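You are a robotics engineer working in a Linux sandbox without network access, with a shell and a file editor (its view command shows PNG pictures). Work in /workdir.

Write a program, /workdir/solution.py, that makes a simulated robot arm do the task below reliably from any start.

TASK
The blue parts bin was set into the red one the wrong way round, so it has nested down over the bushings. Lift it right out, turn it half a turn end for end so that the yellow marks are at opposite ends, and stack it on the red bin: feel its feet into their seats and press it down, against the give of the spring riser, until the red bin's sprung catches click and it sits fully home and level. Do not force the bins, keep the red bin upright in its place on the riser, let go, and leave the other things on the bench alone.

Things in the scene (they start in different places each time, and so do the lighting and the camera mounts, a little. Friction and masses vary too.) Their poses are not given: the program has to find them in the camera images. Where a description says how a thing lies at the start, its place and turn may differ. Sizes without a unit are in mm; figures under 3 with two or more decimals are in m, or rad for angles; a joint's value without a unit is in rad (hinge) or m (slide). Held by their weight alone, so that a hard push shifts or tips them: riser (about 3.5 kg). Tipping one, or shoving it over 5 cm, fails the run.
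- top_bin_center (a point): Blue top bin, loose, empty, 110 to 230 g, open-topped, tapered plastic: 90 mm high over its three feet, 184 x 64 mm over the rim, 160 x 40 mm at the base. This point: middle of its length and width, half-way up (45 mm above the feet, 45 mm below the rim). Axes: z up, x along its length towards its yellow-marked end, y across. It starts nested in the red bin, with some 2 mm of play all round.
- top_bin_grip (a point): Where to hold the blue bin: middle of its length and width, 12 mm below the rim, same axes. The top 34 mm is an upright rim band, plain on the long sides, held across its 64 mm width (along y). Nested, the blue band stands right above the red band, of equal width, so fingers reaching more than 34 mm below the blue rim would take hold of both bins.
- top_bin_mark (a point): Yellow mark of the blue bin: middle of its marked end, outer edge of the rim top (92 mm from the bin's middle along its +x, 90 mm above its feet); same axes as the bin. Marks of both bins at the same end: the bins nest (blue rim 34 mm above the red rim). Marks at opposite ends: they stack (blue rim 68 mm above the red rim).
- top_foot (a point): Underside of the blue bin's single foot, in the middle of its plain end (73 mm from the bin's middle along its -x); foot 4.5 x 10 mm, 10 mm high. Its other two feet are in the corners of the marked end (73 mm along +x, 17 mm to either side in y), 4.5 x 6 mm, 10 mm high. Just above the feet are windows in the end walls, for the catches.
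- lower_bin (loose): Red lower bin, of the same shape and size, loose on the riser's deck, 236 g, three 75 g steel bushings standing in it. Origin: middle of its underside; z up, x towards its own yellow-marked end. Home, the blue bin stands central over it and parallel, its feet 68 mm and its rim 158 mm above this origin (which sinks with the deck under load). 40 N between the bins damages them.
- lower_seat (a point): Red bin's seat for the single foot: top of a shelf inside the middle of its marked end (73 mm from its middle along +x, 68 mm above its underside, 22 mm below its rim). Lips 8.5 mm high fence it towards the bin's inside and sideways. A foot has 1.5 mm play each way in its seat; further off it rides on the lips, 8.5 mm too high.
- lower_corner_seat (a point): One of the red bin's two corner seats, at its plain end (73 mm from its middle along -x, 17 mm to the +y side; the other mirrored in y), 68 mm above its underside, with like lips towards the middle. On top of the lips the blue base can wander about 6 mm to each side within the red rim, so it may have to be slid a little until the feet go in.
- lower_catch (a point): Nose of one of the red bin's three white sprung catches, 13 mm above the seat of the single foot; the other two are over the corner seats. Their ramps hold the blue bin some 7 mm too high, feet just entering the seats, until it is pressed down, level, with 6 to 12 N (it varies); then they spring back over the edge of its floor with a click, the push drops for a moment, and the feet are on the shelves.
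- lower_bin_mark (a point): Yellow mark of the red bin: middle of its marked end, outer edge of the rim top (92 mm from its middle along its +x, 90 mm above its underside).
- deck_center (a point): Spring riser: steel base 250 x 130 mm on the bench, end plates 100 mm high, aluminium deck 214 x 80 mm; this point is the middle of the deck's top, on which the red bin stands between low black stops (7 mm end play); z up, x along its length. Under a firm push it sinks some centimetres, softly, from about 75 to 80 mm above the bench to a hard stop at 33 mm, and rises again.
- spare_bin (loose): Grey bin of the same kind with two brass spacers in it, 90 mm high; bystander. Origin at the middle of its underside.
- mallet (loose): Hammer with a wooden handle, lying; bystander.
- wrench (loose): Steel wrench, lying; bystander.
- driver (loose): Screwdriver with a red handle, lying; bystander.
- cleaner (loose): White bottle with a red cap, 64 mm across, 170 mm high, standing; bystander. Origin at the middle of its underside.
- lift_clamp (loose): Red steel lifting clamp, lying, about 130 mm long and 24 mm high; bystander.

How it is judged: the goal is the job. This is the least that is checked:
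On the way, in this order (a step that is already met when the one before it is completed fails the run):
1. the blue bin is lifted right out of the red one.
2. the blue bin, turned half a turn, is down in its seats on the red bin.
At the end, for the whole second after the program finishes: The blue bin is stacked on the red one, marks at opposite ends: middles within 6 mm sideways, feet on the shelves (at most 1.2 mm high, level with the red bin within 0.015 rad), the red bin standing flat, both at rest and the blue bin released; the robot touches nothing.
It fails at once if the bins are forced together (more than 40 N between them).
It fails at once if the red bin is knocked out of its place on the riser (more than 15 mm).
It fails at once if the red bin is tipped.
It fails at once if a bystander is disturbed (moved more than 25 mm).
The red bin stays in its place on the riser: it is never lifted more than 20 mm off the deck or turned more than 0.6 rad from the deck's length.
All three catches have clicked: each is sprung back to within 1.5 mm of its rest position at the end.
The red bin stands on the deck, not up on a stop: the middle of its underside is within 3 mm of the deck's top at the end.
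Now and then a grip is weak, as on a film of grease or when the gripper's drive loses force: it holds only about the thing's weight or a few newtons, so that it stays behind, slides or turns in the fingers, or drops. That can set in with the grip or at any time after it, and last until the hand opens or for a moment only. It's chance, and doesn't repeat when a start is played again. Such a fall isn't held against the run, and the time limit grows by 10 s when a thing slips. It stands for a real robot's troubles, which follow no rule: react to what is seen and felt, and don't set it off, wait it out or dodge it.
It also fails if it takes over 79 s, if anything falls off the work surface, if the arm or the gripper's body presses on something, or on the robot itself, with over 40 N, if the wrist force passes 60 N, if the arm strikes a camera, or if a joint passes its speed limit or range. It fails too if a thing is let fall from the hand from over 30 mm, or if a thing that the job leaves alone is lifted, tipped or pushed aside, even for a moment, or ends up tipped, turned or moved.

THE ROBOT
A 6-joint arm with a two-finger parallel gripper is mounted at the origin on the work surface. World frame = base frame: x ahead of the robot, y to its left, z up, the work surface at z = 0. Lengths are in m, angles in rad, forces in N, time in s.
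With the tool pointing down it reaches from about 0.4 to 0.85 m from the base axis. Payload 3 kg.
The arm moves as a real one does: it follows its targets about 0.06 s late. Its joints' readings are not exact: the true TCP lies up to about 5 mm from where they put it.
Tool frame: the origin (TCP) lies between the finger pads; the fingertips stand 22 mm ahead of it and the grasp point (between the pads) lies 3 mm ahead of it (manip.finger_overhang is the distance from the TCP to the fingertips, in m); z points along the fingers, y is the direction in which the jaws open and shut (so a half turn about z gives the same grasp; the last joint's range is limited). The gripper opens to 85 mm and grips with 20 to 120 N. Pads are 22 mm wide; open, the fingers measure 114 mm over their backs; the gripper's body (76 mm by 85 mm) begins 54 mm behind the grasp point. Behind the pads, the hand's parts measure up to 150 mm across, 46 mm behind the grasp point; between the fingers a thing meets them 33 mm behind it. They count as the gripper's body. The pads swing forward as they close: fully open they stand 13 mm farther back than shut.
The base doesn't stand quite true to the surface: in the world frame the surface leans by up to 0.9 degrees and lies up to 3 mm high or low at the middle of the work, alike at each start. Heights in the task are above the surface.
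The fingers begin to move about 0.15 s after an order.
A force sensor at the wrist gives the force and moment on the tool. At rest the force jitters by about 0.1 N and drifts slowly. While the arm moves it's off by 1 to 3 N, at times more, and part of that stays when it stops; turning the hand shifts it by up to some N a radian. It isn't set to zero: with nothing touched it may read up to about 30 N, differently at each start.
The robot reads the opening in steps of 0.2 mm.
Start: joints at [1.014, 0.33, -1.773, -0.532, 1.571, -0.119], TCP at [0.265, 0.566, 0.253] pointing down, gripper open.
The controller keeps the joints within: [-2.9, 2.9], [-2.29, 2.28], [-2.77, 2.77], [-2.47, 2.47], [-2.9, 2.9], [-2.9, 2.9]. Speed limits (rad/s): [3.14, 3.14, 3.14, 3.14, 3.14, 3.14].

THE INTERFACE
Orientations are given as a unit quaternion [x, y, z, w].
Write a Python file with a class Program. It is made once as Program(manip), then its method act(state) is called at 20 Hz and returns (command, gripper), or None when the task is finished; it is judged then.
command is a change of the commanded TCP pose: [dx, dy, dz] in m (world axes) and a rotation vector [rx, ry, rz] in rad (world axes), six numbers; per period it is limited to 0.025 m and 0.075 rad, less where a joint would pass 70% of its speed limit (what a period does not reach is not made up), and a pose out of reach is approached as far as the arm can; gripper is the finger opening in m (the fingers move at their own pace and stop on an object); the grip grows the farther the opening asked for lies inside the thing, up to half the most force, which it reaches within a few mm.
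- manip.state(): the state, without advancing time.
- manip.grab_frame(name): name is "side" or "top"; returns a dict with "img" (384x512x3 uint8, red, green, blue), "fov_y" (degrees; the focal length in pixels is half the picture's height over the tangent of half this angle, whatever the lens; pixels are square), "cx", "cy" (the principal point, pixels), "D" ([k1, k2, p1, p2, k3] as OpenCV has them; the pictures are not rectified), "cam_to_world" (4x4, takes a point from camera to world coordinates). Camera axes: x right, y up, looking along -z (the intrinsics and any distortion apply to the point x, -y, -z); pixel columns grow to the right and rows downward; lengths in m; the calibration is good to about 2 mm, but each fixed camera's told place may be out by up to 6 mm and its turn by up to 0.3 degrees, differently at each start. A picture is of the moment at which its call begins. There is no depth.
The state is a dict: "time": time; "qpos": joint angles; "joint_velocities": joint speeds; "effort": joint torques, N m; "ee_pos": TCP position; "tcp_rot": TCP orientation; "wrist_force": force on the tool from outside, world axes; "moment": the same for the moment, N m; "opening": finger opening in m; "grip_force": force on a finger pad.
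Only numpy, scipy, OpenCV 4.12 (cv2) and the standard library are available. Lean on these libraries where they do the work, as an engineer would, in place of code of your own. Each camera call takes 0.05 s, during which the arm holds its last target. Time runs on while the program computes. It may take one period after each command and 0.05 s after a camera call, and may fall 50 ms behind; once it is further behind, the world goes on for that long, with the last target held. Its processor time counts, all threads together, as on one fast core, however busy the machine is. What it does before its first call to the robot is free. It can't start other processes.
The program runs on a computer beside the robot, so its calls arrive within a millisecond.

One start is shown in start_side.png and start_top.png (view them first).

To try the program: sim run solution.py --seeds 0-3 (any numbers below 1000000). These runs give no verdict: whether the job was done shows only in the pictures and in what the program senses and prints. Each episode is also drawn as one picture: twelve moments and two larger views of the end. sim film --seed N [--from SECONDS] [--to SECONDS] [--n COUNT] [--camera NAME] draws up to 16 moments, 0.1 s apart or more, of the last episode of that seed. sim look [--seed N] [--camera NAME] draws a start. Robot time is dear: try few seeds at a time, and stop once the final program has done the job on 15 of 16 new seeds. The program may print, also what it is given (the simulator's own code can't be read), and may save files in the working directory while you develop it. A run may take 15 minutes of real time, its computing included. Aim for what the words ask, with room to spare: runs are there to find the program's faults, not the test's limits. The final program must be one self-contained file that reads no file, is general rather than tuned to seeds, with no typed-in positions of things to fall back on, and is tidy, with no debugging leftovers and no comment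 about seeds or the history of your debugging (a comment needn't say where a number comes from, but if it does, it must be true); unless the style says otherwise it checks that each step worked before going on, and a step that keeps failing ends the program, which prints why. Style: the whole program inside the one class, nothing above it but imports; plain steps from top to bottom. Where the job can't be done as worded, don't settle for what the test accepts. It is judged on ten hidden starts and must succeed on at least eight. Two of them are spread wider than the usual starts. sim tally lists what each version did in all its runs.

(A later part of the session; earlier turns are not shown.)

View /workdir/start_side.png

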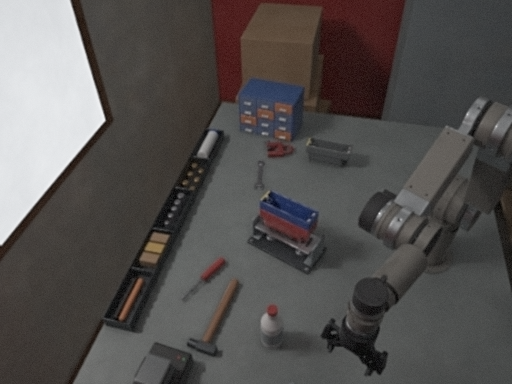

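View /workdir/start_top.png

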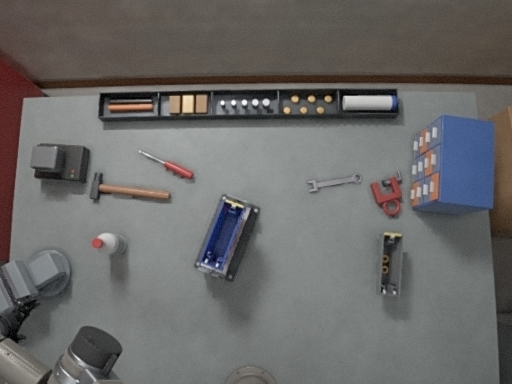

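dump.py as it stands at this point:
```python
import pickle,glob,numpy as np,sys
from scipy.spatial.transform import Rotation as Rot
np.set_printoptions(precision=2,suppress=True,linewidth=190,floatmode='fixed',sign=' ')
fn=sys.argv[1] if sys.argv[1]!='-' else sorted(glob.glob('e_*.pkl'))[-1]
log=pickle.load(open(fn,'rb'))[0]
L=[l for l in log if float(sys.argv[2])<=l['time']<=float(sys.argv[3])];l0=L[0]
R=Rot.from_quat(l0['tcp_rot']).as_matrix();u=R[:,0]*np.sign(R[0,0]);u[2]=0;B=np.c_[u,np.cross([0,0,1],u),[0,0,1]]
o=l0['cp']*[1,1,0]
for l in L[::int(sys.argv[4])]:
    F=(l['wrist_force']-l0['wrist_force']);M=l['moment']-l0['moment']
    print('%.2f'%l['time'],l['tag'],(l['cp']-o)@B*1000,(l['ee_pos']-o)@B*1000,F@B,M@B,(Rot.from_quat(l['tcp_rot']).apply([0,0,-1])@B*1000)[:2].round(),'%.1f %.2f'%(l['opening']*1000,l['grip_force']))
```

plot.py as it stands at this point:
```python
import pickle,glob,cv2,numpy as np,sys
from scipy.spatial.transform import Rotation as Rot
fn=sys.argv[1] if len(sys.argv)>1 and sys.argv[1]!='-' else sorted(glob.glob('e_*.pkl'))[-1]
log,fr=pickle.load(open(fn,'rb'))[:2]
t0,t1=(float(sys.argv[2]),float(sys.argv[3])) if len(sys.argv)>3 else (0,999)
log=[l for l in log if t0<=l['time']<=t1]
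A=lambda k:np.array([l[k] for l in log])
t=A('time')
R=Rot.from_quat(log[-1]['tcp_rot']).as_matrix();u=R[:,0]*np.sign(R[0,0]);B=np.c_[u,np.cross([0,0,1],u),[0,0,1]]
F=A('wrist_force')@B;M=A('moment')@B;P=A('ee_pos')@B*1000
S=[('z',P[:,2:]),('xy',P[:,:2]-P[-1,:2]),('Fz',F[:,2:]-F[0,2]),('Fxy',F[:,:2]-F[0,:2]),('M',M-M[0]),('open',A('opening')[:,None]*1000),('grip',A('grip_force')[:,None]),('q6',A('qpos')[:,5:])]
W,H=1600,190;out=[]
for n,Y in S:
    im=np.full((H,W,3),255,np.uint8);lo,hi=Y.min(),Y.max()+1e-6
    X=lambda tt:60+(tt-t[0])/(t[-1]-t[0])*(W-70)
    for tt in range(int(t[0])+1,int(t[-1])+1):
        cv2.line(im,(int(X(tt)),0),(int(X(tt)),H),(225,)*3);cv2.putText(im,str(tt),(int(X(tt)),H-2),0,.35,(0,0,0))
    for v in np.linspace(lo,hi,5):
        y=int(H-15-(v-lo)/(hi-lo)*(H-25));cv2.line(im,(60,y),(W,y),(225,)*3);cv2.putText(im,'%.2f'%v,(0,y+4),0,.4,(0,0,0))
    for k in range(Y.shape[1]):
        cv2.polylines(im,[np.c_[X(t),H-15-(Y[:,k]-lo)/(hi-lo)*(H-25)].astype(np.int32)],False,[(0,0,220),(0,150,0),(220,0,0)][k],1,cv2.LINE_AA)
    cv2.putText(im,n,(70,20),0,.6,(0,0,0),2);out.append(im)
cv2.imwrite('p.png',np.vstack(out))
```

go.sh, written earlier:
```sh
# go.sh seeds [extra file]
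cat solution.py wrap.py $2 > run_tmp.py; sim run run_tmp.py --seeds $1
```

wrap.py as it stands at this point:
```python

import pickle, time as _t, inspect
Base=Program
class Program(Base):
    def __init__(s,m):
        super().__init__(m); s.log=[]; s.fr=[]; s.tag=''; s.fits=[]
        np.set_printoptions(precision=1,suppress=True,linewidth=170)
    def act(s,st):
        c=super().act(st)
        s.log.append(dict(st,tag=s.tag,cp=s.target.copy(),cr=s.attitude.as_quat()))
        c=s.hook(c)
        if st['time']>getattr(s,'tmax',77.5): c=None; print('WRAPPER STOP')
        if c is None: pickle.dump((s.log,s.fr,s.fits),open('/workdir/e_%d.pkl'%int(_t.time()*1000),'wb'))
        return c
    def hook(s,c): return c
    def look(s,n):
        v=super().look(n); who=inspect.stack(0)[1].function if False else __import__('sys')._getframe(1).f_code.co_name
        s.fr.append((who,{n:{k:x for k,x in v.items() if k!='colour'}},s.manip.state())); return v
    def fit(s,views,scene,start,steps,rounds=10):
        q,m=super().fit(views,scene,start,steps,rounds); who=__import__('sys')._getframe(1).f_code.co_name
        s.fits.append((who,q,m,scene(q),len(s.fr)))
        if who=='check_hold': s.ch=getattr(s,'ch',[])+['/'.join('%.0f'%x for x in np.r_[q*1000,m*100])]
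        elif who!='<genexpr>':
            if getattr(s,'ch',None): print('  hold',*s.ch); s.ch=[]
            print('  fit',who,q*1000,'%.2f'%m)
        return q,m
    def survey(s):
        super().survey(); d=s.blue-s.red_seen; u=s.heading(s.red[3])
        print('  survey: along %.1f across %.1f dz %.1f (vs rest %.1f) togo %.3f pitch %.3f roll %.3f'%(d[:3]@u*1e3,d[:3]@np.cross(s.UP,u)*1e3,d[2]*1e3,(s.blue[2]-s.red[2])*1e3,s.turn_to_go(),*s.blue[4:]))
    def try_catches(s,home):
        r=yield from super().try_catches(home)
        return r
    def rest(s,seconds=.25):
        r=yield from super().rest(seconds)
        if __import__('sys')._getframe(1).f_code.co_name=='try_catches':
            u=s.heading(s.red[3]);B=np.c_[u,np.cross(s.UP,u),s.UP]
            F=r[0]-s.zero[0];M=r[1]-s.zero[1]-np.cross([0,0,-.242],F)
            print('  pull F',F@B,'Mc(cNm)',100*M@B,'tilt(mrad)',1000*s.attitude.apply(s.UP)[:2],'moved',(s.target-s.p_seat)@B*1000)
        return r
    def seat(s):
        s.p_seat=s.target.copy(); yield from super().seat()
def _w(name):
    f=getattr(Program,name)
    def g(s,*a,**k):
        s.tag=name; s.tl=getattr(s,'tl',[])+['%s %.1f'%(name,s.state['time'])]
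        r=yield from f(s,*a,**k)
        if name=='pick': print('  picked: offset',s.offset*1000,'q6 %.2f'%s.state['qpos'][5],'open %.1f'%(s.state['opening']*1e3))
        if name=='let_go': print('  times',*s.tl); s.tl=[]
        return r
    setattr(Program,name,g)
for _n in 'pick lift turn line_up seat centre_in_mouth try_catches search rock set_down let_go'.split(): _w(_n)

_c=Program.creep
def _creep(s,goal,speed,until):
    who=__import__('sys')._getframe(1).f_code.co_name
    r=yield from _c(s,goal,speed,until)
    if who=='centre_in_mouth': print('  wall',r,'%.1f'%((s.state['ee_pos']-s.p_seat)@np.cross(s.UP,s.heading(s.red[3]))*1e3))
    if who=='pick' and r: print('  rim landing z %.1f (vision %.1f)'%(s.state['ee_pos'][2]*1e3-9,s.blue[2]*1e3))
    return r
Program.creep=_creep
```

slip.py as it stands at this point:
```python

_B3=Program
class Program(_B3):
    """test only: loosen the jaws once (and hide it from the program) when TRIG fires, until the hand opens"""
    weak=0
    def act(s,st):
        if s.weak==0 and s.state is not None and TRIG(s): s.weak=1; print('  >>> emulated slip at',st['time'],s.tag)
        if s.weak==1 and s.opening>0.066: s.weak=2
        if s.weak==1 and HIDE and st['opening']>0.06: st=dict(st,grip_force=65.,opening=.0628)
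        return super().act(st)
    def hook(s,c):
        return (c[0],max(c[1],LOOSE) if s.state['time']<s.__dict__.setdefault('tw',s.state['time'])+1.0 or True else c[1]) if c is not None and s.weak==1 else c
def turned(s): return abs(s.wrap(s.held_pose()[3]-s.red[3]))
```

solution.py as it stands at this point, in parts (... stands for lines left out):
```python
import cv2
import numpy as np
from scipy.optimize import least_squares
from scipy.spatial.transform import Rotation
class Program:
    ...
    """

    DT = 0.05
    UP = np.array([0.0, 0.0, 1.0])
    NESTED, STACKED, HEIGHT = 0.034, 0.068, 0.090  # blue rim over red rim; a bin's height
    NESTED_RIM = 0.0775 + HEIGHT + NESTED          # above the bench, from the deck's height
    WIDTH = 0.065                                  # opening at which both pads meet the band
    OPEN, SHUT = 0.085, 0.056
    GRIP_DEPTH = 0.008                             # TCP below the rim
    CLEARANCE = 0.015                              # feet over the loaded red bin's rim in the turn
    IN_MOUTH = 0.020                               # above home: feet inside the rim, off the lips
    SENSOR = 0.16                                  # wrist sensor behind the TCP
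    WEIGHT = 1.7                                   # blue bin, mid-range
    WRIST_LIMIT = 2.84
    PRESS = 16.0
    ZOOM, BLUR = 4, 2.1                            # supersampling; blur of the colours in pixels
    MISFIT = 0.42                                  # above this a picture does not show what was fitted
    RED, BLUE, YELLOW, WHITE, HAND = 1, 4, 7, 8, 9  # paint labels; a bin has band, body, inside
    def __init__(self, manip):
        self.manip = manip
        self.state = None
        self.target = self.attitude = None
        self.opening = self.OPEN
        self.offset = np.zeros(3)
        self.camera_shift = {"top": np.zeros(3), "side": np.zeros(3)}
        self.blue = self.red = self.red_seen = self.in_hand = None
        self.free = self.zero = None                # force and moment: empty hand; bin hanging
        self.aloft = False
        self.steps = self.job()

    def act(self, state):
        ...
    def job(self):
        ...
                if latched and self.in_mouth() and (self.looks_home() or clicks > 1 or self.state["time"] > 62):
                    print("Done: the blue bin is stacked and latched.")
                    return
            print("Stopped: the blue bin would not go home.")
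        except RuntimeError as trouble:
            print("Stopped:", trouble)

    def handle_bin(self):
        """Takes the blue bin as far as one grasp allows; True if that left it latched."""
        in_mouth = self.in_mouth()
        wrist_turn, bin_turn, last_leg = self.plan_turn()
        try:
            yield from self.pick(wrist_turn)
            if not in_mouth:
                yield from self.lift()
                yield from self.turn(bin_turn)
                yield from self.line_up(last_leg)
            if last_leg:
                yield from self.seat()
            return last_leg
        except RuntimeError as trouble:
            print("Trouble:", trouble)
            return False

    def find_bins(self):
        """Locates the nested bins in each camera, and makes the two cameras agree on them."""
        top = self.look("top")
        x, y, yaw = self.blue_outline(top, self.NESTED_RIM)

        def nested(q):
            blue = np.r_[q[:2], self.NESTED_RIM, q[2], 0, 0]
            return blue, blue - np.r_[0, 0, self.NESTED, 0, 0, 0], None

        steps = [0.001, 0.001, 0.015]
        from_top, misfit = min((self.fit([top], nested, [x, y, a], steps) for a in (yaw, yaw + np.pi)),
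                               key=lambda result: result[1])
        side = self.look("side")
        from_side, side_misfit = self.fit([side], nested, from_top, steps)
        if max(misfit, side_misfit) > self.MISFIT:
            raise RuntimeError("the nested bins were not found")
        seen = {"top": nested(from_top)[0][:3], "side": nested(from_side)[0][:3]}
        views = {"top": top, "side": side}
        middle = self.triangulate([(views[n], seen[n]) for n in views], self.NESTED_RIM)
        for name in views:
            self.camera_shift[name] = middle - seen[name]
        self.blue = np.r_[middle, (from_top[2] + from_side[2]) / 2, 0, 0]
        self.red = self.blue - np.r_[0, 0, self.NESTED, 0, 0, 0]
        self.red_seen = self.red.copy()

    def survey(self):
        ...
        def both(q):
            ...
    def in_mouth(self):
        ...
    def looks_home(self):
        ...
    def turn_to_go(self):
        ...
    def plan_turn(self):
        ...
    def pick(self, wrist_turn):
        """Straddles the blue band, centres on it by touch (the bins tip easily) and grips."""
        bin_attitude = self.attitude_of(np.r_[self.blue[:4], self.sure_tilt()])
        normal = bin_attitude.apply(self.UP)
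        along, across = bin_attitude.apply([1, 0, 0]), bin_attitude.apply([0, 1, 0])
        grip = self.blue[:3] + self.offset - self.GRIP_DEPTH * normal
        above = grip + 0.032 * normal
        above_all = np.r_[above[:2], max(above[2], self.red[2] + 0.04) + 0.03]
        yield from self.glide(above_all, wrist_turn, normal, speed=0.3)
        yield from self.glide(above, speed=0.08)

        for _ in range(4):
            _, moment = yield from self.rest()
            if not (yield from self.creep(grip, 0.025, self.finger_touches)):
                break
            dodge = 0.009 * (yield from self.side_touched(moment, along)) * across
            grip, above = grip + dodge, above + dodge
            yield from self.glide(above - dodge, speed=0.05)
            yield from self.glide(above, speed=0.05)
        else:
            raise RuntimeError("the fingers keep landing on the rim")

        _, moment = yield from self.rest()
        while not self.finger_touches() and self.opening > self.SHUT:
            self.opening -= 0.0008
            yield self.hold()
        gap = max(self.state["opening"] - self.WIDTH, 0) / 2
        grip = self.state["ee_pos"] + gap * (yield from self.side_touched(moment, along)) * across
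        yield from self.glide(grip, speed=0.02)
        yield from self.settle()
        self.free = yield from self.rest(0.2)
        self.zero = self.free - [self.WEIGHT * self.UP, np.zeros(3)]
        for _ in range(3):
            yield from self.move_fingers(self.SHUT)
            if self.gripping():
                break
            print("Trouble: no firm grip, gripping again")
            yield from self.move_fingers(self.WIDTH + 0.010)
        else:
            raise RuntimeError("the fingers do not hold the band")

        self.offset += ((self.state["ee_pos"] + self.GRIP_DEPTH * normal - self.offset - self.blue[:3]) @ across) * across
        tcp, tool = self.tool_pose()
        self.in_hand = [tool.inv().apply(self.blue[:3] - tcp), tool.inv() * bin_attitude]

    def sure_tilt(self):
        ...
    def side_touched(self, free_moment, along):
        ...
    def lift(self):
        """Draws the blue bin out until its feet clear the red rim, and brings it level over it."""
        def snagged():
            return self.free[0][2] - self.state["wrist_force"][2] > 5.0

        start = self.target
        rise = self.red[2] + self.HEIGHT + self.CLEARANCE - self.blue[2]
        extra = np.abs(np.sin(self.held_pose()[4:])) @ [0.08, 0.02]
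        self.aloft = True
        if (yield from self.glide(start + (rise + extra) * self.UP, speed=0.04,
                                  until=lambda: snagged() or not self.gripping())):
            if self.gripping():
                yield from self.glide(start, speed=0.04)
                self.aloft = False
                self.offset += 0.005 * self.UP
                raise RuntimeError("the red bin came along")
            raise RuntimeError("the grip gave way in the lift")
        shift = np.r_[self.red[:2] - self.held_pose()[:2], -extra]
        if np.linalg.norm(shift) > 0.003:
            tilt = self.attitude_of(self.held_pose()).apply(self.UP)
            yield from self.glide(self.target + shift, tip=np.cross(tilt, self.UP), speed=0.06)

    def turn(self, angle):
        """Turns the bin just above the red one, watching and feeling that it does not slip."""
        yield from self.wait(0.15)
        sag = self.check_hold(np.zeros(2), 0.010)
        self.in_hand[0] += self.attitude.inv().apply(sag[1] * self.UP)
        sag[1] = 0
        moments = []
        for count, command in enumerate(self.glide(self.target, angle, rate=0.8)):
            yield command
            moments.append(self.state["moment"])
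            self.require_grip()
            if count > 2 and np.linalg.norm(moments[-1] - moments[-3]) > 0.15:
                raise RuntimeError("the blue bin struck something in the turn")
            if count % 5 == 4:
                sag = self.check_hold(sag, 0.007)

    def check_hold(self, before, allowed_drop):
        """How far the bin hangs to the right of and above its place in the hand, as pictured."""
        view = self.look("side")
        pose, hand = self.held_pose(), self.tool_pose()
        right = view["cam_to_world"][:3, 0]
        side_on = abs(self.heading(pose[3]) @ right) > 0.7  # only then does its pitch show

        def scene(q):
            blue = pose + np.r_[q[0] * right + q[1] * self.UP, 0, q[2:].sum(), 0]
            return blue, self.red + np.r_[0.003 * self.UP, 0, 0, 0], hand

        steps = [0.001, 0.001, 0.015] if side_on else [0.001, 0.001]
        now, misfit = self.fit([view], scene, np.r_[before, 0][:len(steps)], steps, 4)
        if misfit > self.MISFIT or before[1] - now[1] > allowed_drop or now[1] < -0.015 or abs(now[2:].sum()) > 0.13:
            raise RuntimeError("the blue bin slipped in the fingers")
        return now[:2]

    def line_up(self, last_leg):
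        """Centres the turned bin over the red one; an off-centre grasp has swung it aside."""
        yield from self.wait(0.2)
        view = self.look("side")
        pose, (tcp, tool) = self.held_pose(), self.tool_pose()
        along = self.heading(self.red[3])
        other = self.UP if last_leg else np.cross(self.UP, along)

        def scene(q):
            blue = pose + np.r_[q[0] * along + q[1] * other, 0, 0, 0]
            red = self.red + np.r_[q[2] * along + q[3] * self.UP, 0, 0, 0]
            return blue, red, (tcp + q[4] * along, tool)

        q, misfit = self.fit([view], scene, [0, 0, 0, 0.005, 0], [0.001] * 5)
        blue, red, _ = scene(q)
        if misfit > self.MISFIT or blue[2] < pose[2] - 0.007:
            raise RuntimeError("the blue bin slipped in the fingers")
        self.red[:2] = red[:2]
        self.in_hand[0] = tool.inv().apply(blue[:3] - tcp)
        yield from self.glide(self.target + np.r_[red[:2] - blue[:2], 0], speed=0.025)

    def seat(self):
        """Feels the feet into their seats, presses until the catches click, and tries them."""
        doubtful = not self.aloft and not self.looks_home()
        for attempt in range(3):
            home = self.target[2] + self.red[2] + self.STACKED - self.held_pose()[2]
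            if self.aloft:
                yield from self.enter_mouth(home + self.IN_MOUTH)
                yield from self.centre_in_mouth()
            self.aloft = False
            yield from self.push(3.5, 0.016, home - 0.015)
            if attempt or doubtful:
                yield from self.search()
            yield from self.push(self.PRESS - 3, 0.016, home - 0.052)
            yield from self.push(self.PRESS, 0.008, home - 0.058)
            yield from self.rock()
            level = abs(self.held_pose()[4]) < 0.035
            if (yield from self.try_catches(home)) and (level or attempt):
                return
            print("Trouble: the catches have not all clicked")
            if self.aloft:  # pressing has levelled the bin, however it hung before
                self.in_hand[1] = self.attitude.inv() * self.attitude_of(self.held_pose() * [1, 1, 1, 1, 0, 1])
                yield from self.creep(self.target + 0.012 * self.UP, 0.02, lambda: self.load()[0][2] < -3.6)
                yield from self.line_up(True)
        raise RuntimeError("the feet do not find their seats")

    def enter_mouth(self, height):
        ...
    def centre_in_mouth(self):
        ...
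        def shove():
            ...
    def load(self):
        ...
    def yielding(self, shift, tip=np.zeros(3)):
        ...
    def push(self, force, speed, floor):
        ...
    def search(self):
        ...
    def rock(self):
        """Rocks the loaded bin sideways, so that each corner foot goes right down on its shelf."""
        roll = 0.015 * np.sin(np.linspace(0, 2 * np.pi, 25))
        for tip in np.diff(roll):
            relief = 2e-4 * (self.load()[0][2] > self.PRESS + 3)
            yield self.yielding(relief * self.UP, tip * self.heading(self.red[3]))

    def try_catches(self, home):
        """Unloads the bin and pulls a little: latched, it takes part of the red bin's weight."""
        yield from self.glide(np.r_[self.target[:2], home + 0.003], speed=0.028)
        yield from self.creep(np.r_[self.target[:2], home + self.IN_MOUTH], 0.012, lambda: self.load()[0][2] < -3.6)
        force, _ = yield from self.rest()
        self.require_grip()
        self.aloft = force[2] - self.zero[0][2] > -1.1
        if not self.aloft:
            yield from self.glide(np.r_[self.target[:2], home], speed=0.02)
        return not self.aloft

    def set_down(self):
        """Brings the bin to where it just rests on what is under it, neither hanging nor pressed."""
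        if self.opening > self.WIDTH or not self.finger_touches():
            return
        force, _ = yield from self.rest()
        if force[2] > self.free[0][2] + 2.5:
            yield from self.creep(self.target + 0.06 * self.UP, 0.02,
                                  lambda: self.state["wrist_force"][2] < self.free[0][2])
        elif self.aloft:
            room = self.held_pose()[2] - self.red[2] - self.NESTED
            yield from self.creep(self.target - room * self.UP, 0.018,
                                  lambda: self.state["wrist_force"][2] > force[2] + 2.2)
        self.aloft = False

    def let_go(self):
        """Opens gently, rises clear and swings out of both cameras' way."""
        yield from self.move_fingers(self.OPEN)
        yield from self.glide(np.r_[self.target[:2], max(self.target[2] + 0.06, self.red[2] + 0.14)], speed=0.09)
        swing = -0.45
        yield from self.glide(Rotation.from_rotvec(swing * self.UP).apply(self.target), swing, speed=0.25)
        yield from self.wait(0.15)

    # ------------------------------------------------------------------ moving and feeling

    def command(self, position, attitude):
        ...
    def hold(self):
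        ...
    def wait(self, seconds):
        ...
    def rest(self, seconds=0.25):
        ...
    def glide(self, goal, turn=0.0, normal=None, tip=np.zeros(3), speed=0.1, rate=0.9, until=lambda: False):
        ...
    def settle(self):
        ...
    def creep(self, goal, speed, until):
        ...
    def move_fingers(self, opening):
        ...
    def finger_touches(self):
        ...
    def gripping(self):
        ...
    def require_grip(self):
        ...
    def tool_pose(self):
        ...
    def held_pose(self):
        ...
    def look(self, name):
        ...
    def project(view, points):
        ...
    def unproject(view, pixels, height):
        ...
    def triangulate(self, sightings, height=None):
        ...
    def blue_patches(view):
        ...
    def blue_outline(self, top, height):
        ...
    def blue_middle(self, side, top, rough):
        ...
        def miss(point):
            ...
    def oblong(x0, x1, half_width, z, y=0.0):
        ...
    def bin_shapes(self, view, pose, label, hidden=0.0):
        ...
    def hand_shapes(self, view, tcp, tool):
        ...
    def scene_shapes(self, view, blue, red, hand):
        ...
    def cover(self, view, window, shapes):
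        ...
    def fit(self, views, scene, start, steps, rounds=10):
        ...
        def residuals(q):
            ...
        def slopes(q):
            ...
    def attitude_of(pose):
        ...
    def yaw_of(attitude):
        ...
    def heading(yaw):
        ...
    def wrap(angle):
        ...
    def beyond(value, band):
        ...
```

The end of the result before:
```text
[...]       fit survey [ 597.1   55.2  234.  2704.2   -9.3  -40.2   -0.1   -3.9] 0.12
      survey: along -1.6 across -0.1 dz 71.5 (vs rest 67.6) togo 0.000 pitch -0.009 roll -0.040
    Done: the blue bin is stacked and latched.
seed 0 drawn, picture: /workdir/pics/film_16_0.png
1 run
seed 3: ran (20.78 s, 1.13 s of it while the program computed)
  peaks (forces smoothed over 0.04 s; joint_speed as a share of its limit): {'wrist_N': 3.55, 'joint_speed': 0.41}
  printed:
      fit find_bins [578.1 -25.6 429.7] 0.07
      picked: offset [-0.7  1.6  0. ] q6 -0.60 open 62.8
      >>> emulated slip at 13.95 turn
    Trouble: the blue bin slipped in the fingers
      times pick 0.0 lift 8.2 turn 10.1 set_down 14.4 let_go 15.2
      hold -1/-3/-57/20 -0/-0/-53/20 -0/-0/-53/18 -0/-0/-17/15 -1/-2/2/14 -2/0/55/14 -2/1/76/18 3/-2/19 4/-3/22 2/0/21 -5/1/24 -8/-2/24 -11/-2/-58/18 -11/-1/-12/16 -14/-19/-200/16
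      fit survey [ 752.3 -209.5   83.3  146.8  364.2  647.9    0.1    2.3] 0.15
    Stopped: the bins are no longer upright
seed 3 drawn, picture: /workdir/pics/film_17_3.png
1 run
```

```bash
cd /workdir; sim film --seed 3 --from 13.9 --to 17 --n 16 --camera side; python3 dump.py - 13.8 16.5 2
```

```bash
cd /workdir; python3 - <<'E'
import cv2,glob,os,numpy as np
f=max(glob.glob('pics/part*'),key=os.path.getmtime);im=cv2.imread(f);print(im.shape)
h,w=im.shape[0]//4,im.shape[1]//4
T=[cv2.resize(im[r*h+int(h*.33):r*h+int(h*.7),c*w+int(w*.4):c*w+int(w*.68)],(400,400),interpolation=cv2.INTER_CUBIC) for r in range(4) for c in range(4)]
cv2.imwrite('c.png',np.vstack([np.hstack(T[i:i+4]) for i in range(0,16,4)]))
E
```

View /workdir/c.png

```text
picture: /workdir/pics/part_1_3.png
13.80 turn [   0.00    0.00  265.00] [  0.06  -0.05 265.84] [ 0.00  0.00  0.00] [ 0.00  0.00  0.00] [ 0.00  0.00] 62.8 66.06
13.95 turn [   0.00    0.00  265.00] [  0.05  -0.05 265.84] [ 0.92  0.20 -0.97] [-0.03 -0.02  0.01] [ 0.00  0.00] 62.8 65.00
14.05 turn [   0.00    0.00  265.00] [  0.06  -0.04 265.85] [ 0.58  1.88 -0.34] [ 0.01 -0.01 -0.01] [ 0.00  0.00] 62.8 65.00
14.20 turn [   0.00    0.00  265.00] [  0.05  -0.05 265.85] [ 0.85 -0.55 -0.47] [-0.08 -0.00 -0.01] [ 0.00 -0.00] 62.8 65.00
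14.30 turn [   0.00    0.00  265.00] [  0.06  -0.04 265.86] [ 2.01 -0.35 -0.02] [-0.04 -0.04  0.01] [ 0.00  0.00] 62.8 65.00
14.40 set_down [   0.00    0.00  265.00] [  0.06  -0.04 265.85] [ 0.87 -0.43  0.33] [-0.01 -0.02 -0.00] [ 0.00  0.00] 62.8 65.00
14.55 set_down [   0.00    0.00  265.00] [  0.06  -0.04 265.85] [ 0.96 -0.19  0.10] [-0.02 -0.01 -0.01] [ 0.00  0.00] 62.8 65.00
14.65 set_down [   0.00    0.00  265.00] [  0.05  -0.04 265.85] [ 0.92 -0.20  0.03] [-0.01 -0.01  0.01] [ 0.00 -0.00] 62.8 65.00
14.75 set_down [   0.00    0.00  264.10] [  0.05  -0.04 265.85] [ 1.04 -0.12 -0.13] [-0.02 -0.02 -0.01] [ 0.00  0.00] 62.8 65.00
14.85 set_down [   0.00    0.00  262.31] [  0.05  -0.04 265.85] [ 0.89  0.05  0.04] [-0.01 -0.01 -0.00] [ 0.00  0.00] 62.8 65.00
14.95 set_down [   0.00    0.00  260.53] [   0.48    0.23  265.88] [ 0.82  0.41 -0.70] [ 0.02  0.00 -0.01] [ 0.00  0.00] 62.8 65.00
15.05 set_down [   0.00    0.00  258.74] [  1.40  -1.16 266.84] [-0.09 -0.24  0.78] [-0.02 -0.01 -0.01] [-3.00  6.00] 62.8 65.00
15.15 let_go [   0.00    0.00  257.84] [  1.22  -0.83 263.45] [ 1.88 -1.54  3.94] [-0.32 -0.00  0.03] [-2.00  5.00] 62.8 65.00
15.25 let_go [   0.00    0.00  257.84] [  1.05  -0.55 261.17] [ 1.10 -1.39  3.90] [-0.38 -0.02  0.02] [-1.00  3.00] 62.8 65.00
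15.35 let_go [   0.00    0.00  257.84] [  0.84  -0.15 259.97] [ 1.78 -1.29  3.05] [-0.30 -0.04  0.02] [-0.00  1.00] 62.8 65.00
15.45 let_go [   0.00    0.00  257.84] [   0.72    0.07  259.28] [ 1.42 -1.34  3.27] [-0.30 -0.08  0.03] [ 0.00  0.00] 62.8 65.00
15.55 let_go [   0.00    0.00  257.84] [   0.66    0.19  258.89] [ 1.92 -1.70  2.66] [-0.29 -0.10  0.03] [ 1.00 -0.00] 65.5 1.34
15.65 let_go [   0.00    0.00  257.84] [   0.60    0.31  258.58] [ 2.10 -1.45  2.48] [-0.24 -0.08  0.02] [ 1.00 -1.00] 66.1 1.00
15.75 let_go [   0.00    0.00  257.84] [   0.51    0.47  258.22] [ 1.35 -0.76  0.42] [-0.02 -0.03 -0.01] [ 1.00 -1.00] 69.0 0.00
15.85 let_go [   0.00    0.00  257.84] [   0.49    0.50  258.13] [ 1.40 -0.70  0.55] [-0.01 -0.02 -0.00] [ 1.00 -1.00] 71.9 0.00
15.95 let_go [   0.00    0.00  257.84] [   0.48    0.50  258.12] [ 0.70 -1.19  0.65] [-0.06  0.05 -0.02] [ 1.00 -1.00] 74.8 0.10
16.05 let_go [   0.00    0.00  257.84] [   0.50    0.51  258.13] [ 1.29 -0.96  0.22] [-0.04 -0.03 -0.01] [ 1.00 -1.00] 77.6 0.11
16.15 let_go [   0.00    0.00  257.84] [   0.50    0.51  258.13] [ 1.45 -1.02  0.31] [-0.06 -0.03 -0.00] [ 1.00 -1.00] 80.5 0.11
16.25 let_go [   0.00    0.00  257.84] [   0.50    0.51  258.13] [ 1.33 -1.00  0.39] [-0.04 -0.03  0.01] [ 1.00 -1.00] 83.4 0.11
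16.35 let_go [   0.00    0.00  257.84] [   0.50    0.50  258.13] [ 1.34 -1.07  0.39] [-0.05 -0.01 -0.01] [ 1.00 -1.00] 85.1 0.12
16.45 let_go [   0.00    0.00  258.59] [   0.50    0.51  258.13] [ 1.26 -1.07  0.57] [-0.06 -0.01  0.00] [ 1.00 -1.00] 85.1 0.13
```

```text
(900, 1200, 3)
```

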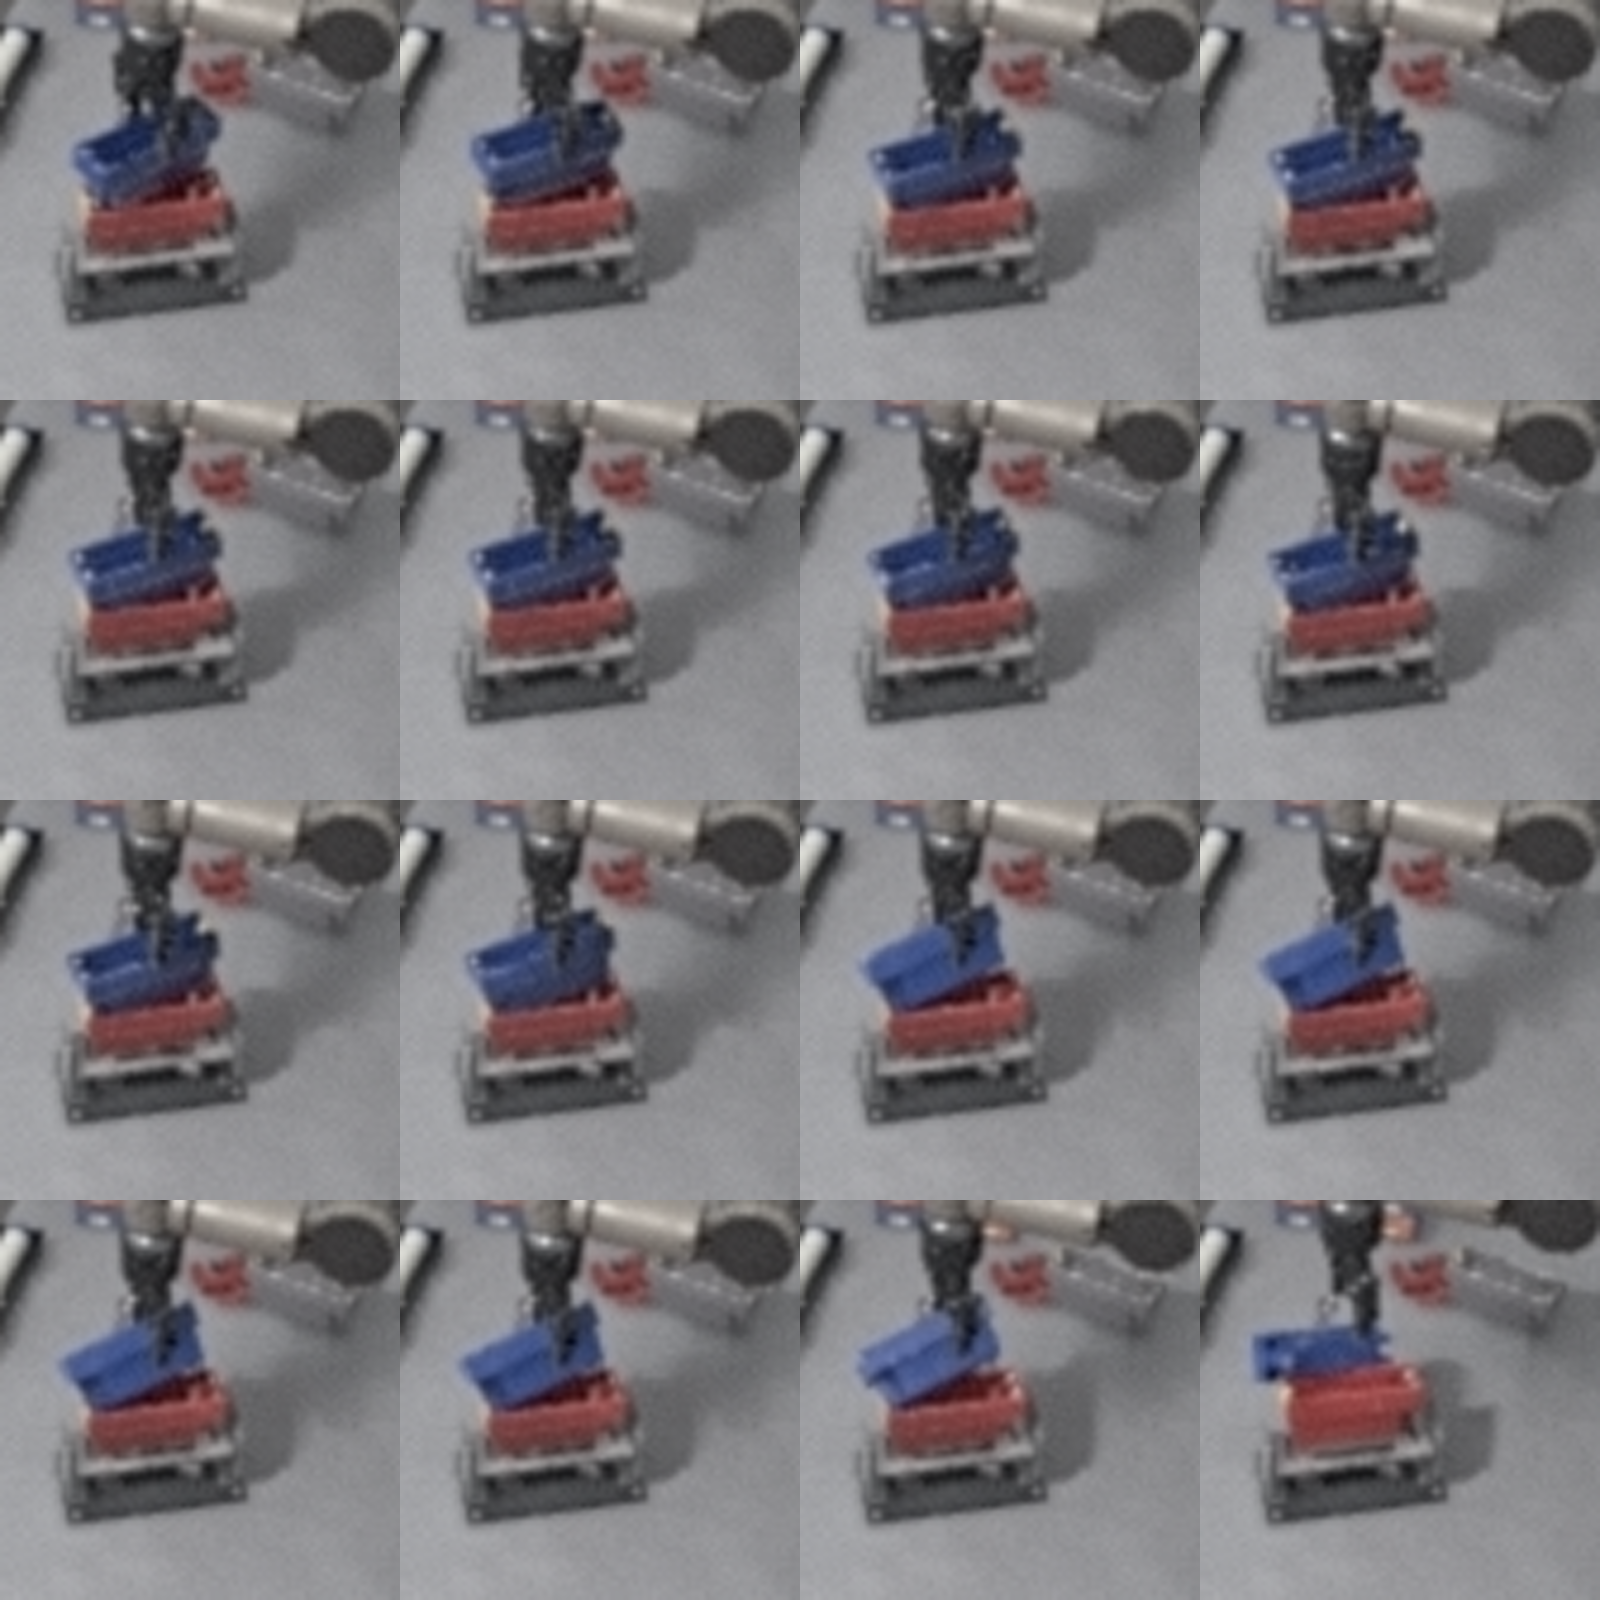

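```bash
cd /workdir; python3 - <<'E'
s=open('solution.py').read()
def rep(a,b):
    global s
    assert s.count(a)==1,a
    s=s.replace(a,b)
def between(a,b,new):
    global s
    i=s.index(a);j=s.index(b,i);s=s[:i]+new+s[j:]
between("    def handle_bin(self","    def find_bins",'''    def handle_bin(self):
        """Takes the blue bin as far as one grasp allows; True if that left it latched."""
        in_mouth = self.in_mouth()
        wrist_turn, bin_turn, last_leg = self.plan_turn()
        turning = False
        try:
            yield from self.pick(wrist_turn)
            if not in_mouth:
                yield from self.lift()
                turning = True
                yield from self.turn(bin_turn)
                yield from self.line_up(last_leg)
                turning = False
            if last_leg:
                yield from self.seat()
            return last_leg
        except RuntimeError as trouble:
            print("Trouble:", trouble)
        if turning:
            yield from self.rescue()
        return False

''')
between("        sag = self.check_hold(np.zeros(2)","        moments = []",'''        sag = self.check_hold(np.zeros(2), 0.010)
        self.in_hand[0] += self.attitude.inv().apply(sag[1] * self.UP)
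        sag[1] = 0
''')
between("    def check_hold","    def line_up",'''    def check_hold(self, before, allowed_drop):
        """Returns the bin's sag; it has slipped if that grew by `allowed_drop` since `before`."""
        sag, pitch, misfit = self.see_hold(before, 4)
        if misfit > self.MISFIT or before[1] - sag[1] > allowed_drop or sag[1] < -0.015 or abs(pitch) > 0.13:
            raise RuntimeError("the blue bin slipped in the fingers")
        return sag

    def see_hold(self, guess, rounds):
        """How far the bin is pictured right of and above its place in the hand, its pitch, the misfit."""
        view = self.look("side")
        pose, hand = self.held_pose(), self.tool_pose()
        right = view["cam_to_world"][:3, 0]
        side_on = abs(self.heading(pose[3]) @ right) > 0.7  # only then does its pitch show

        def scene(q):
            blue = pose + np.r_[q[0] * right + q[1] * self.UP, 0, q[2:].sum(), 0]
            return blue, self.red + np.r_[0.003 * self.UP, 0, 0, 0], hand

        steps = [0.001, 0.001, 0.015] if side_on else [0.001, 0.001]
        q, misfit = self.fit([view], scene, np.r_[guess, 0][:len(steps)], steps, rounds)
        return q[:2], q[2:].sum(), misfit

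    def rescue(self):
        """After trouble in the turn: let go askew on the red rim the bin would topple.

        So it is gripped anew, with the fingers kept close round it, and carried to lie crosswise.
        """
        turned = self.wrap(self.held_pose()[3] - self.red[3])
        if abs(turned) < 0.05 or abs(np.sin(turned)) > 0.65:
            return
        yield from self.set_down()
        yield from self.move_fingers(self.CAGE)
        sag, _, misfit = self.see_hold([0, -0.005], 12)
        if misfit > self.MISFIT or sag[1] < -0.040:
            return
        force = self.state["wrist_force"][2]
        yield from self.creep(self.target + np.clip(sag[1], -0.025, 0.025) * self.UP, 0.025,
                              lambda: self.state["wrist_force"][2] > force + 3.5)
        yield from self.move_fingers(self.SHUT)
        if not self.gripping():
            return
        self.aloft = True
        rise = self.red[2] + self.HEIGHT + self.CLEARANCE + 0.010 - self.held_pose()[2]
        yield from self.glide(self.target + rise * self.UP, speed=0.04)
        turns = [self.wrap(side * np.pi / 2 - turned) for side in (-1, 1)]
        turn = min((t for t in turns if abs(self.state["qpos"][5] - t) < self.WRIST_LIMIT), key=abs, default=0.0)
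        yield from self.glide(self.target, turn, until=lambda: not self.finger_touches())

''')
rep("self.move_fingers(self.WIDTH + 0.010)","self.move_fingers(self.CAGE)")
rep("OPEN, SHUT = 0.085, 0.056","OPEN, CAGE, SHUT = 0.085, 0.072, 0.056")
between("    def try_catches","    def let_go",'''    def try_catches(self, home):
        """Unloads the bin and pulls a little: latched, it takes part of the red bin's weight."""
        yield from self.glide(np.r_[self.target[:2], home + 0.003], speed=0.028, until=self.pulled_back)
        yield from self.wait(0.15)
        yield from self.creep(np.r_[self.target[:2], home + self.IN_MOUTH], 0.012, self.pulled_back)
        force, _ = yield from self.rest()
        self.require_grip()
        self.aloft = force[2] - self.zero[0][2] > -1.1
        return not self.aloft

    def pulled_back(self):
        return self.load()[0][2] < -3.6

    def set_down(self):
        """Brings the bin to where it just rests on what is under it, neither hanging nor pressed."""
        if self.opening > self.WIDTH or not self.finger_touches():
            return
        force, _ = yield from self.rest(0.2)
        load = force[2] - self.zero[0][2]
        if self.aloft:
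            room = self.held_pose()[2] - self.red[2] - self.NESTED
            yield from self.creep(self.target - room * self.UP, 0.018,
                                  lambda: self.state["wrist_force"][2] > force[2] + 2.2)
        elif load < 0:
            yield from self.creep(self.target - 0.025 * self.UP, 0.015, lambda: self.load()[0][2] > self.WEIGHT + 0.8)
        elif load > self.WEIGHT + 2.5:
            yield from self.creep(self.target + 0.06 * self.UP, 0.02, lambda: self.load()[0][2] < self.WEIGHT)
        self.aloft = False

''')
rep("0.02, lambda: self.load()[0][2] < -3.6)","0.02, self.pulled_back)")
rep('''        self.free = yield from self.rest(0.2)
        self.zero = self.free - [self.WEIGHT * self.UP, np.zeros(3)]
''','''        self.zero = (yield from self.rest(0.2)) - [self.WEIGHT * self.UP, np.zeros(3)]
''')
rep('''        def snagged():
            return self.free[0][2] - self.state["wrist_force"][2] > 5.0

''','')
rep("snagged() or","self.pulled_back() or")
rep("        self.free = self.zero = None                # force and moment: empty hand; bin hanging\n","        self.zero = None                            # wrist force and moment with the bin hanging free\n")
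rep("        self.in_hand = [tool.inv().apply(self.blue[:3] - tcp), tool.inv() * bin_attitude]\n","        self.in_hand = [tool.inv().apply(self.blue[:3] - tcp), tool.inv() * bin_attitude]\n")
open('solution.py','w').write(s)
w=open('wrap.py').read()
w=w.replace("if who=='check_hold'","if who=='see_hold'").replace("seat centre_in","rescue seat centre_in")
open('wrap.py','w').write(w)
s=open('slip.py').read()
s=s[:s.index("    def hook")]+'''    def hook(s,c):
        return (c[0],max(c[1],LOOSE)) if c is not None and s.weak==1 else c
def turned(s): return abs(s.wrap(s.held_pose()[3]-s.red[3]))
'''
open('slip.py','w').write(s)
E
(cat slip.py; echo "LOOSE=.0652;HIDE=True;TRIG=lambda s:s.tag=='turn' and turned(s)>2.75") > x.py; sh go.sh 3 x.py
(cat slip.py; echo "LOOSE=.06385;HIDE=True;TRIG=lambda s:s.tag=='centre_in_mouth'") > x.py; sh go.sh 4 x.py;python3 plot.py - 26 80
```

View /workdir/p.png

```text
seed 3: ran (23.88 s, 1.03 s of it while the program computed)
  peaks (forces smoothed over 0.04 s; joint_speed as a share of its limit): {'wrist_N': 6.44, 'joint_speed': 0.41}
  printed:
      fit find_bins [578.1 -25.6 429.7] 0.07
      picked: offset [-0.7  1.6  0. ] q6 -0.60 open 62.8
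      >>> emulated slip at 14.0 turn
    Trouble: the blue bin slipped in the fingers
      times pick 0.0 lift 8.2 turn 10.1 rescue 14.4 set_down 14.4 set_down 17.5 let_go 18.6
      hold -1/-3/-57/20 -0/-0/-53/20 -0/-0/-53/18 -0/-0/-17/15 -1/-2/2/14 -2/0/55/14 -2/1/76/18 3/-2/19 4/-3/22 2/0/21 -5/1/24 -8/-2/24 -11/-2/-58/18 -11/-1/-13/16 -14/-19/-189/16 -3/-17/85/17
      fit survey [ 598.8  -64.9  220.2 3570.8   34.4 -796.2   -0.3   -1.2] 0.09
    Stopped: the bins are no longer upright
seed 3 drawn, picture: /workdir/pics/film_18_3.png
1 run
seed 4: ran (71.95 s, 1.6 s of it while the program computed)
  peaks (forces smoothed over 0.04 s; joint_speed as a share of its limit): {'wrist_N': 15.44, 'joint_speed': 0.41}
  printed:
      fit find_bins [ 593.7  -93.6 5904.3] 0.16
      picked: offset [-1.5 -3.8  0. ] q6 0.09 open 62.8
      hold -3/-1/32/20 -4/0/42/20 -1/-1/22 2/-1/24 4/1/21 3/2/22 0/2/21 -1/2/19 1/1/21
      fit line_up [-0.2 -0.6  0.5 -0.3  0.3] 0.20
      times pick 0.0 lift 7.5 turn 9.3 line_up 11.9 set_down 12.4 let_go 13.9
      fit survey [ 592.4  -99.1  246.8 4343.8   61.7   15.3   -0.6   -5.1] 0.19
      survey: along -1.0 across 0.2 dz 85.7 (vs rest 80.7) togo -1.585 pitch 0.062 roll 0.015
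      picked: offset [-0.3 -4.3  0. ] q6 -1.50 open 62.8
      hold -3/-3/20 -2/0/20 -2/-1/-10/21 -3/-1/-38/20 -3/-1/-61/22 -2/-1/-76/24 -1/-0/-42/22 -2/-1/-21/21 -2/-1/1/20
      fit line_up [ 1.7 -1.9  0.4 -0.2  5.6] 0.20
      >>> emulated slip at 32.4667 centre_in_mouth
      wall True -7.8
      wall True 8.0
      pull F [ 0.6  0.3 -4.6] Mc(cNm) [-5.4 11.1  1.1] tilt(mrad) [-2.6  1.1] moved [ -0.2   1.2 -27.3]
      times pick 17.2 lift 27.0 turn 27.6 line_up 30.2 seat 30.7 centre_in_mouth 32.4 rock 39.9 try_catches 41.1 set_down 43.3 let_go 44.1
      fit survey [ 592.1  -96.3  233.7 2758.8  -21.7   18.3   -0.8   -6. ] 0.17
      survey: along -2.4 across 2.7 dz 73.5 (vs rest 67.6) togo 0.000 pitch -0.022 roll 0.018
      picked: offset [-0.2 -4.1  0. ] q6 0.09 open 62.8
      pull F [ 0.2  0.4 -3.4] Mc(cNm) [-0.2 -5.3  2.2] tilt(mrad) [-3.3  1.3] moved [ 0.8  0.8 14. ]
      times pick 47.6 seat 55.2 search 55.3 rock 61.9 try_catches 63.1 set_down 65.8 let_go 66.7
      fit survey [ 593.   -96.5  234.6 2751.2  -18.2  -10.5    0.1   -6.5] 0.17
      survey: along -2.4 across 2.9 dz 75.0 (vs rest 68.4) togo 0.008 pitch -0.018 roll -0.010
    Done: the blue bin is stacked and latched.
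seed 4 drawn, picture: /workdir/pics/film_19_4.png
1 run
```

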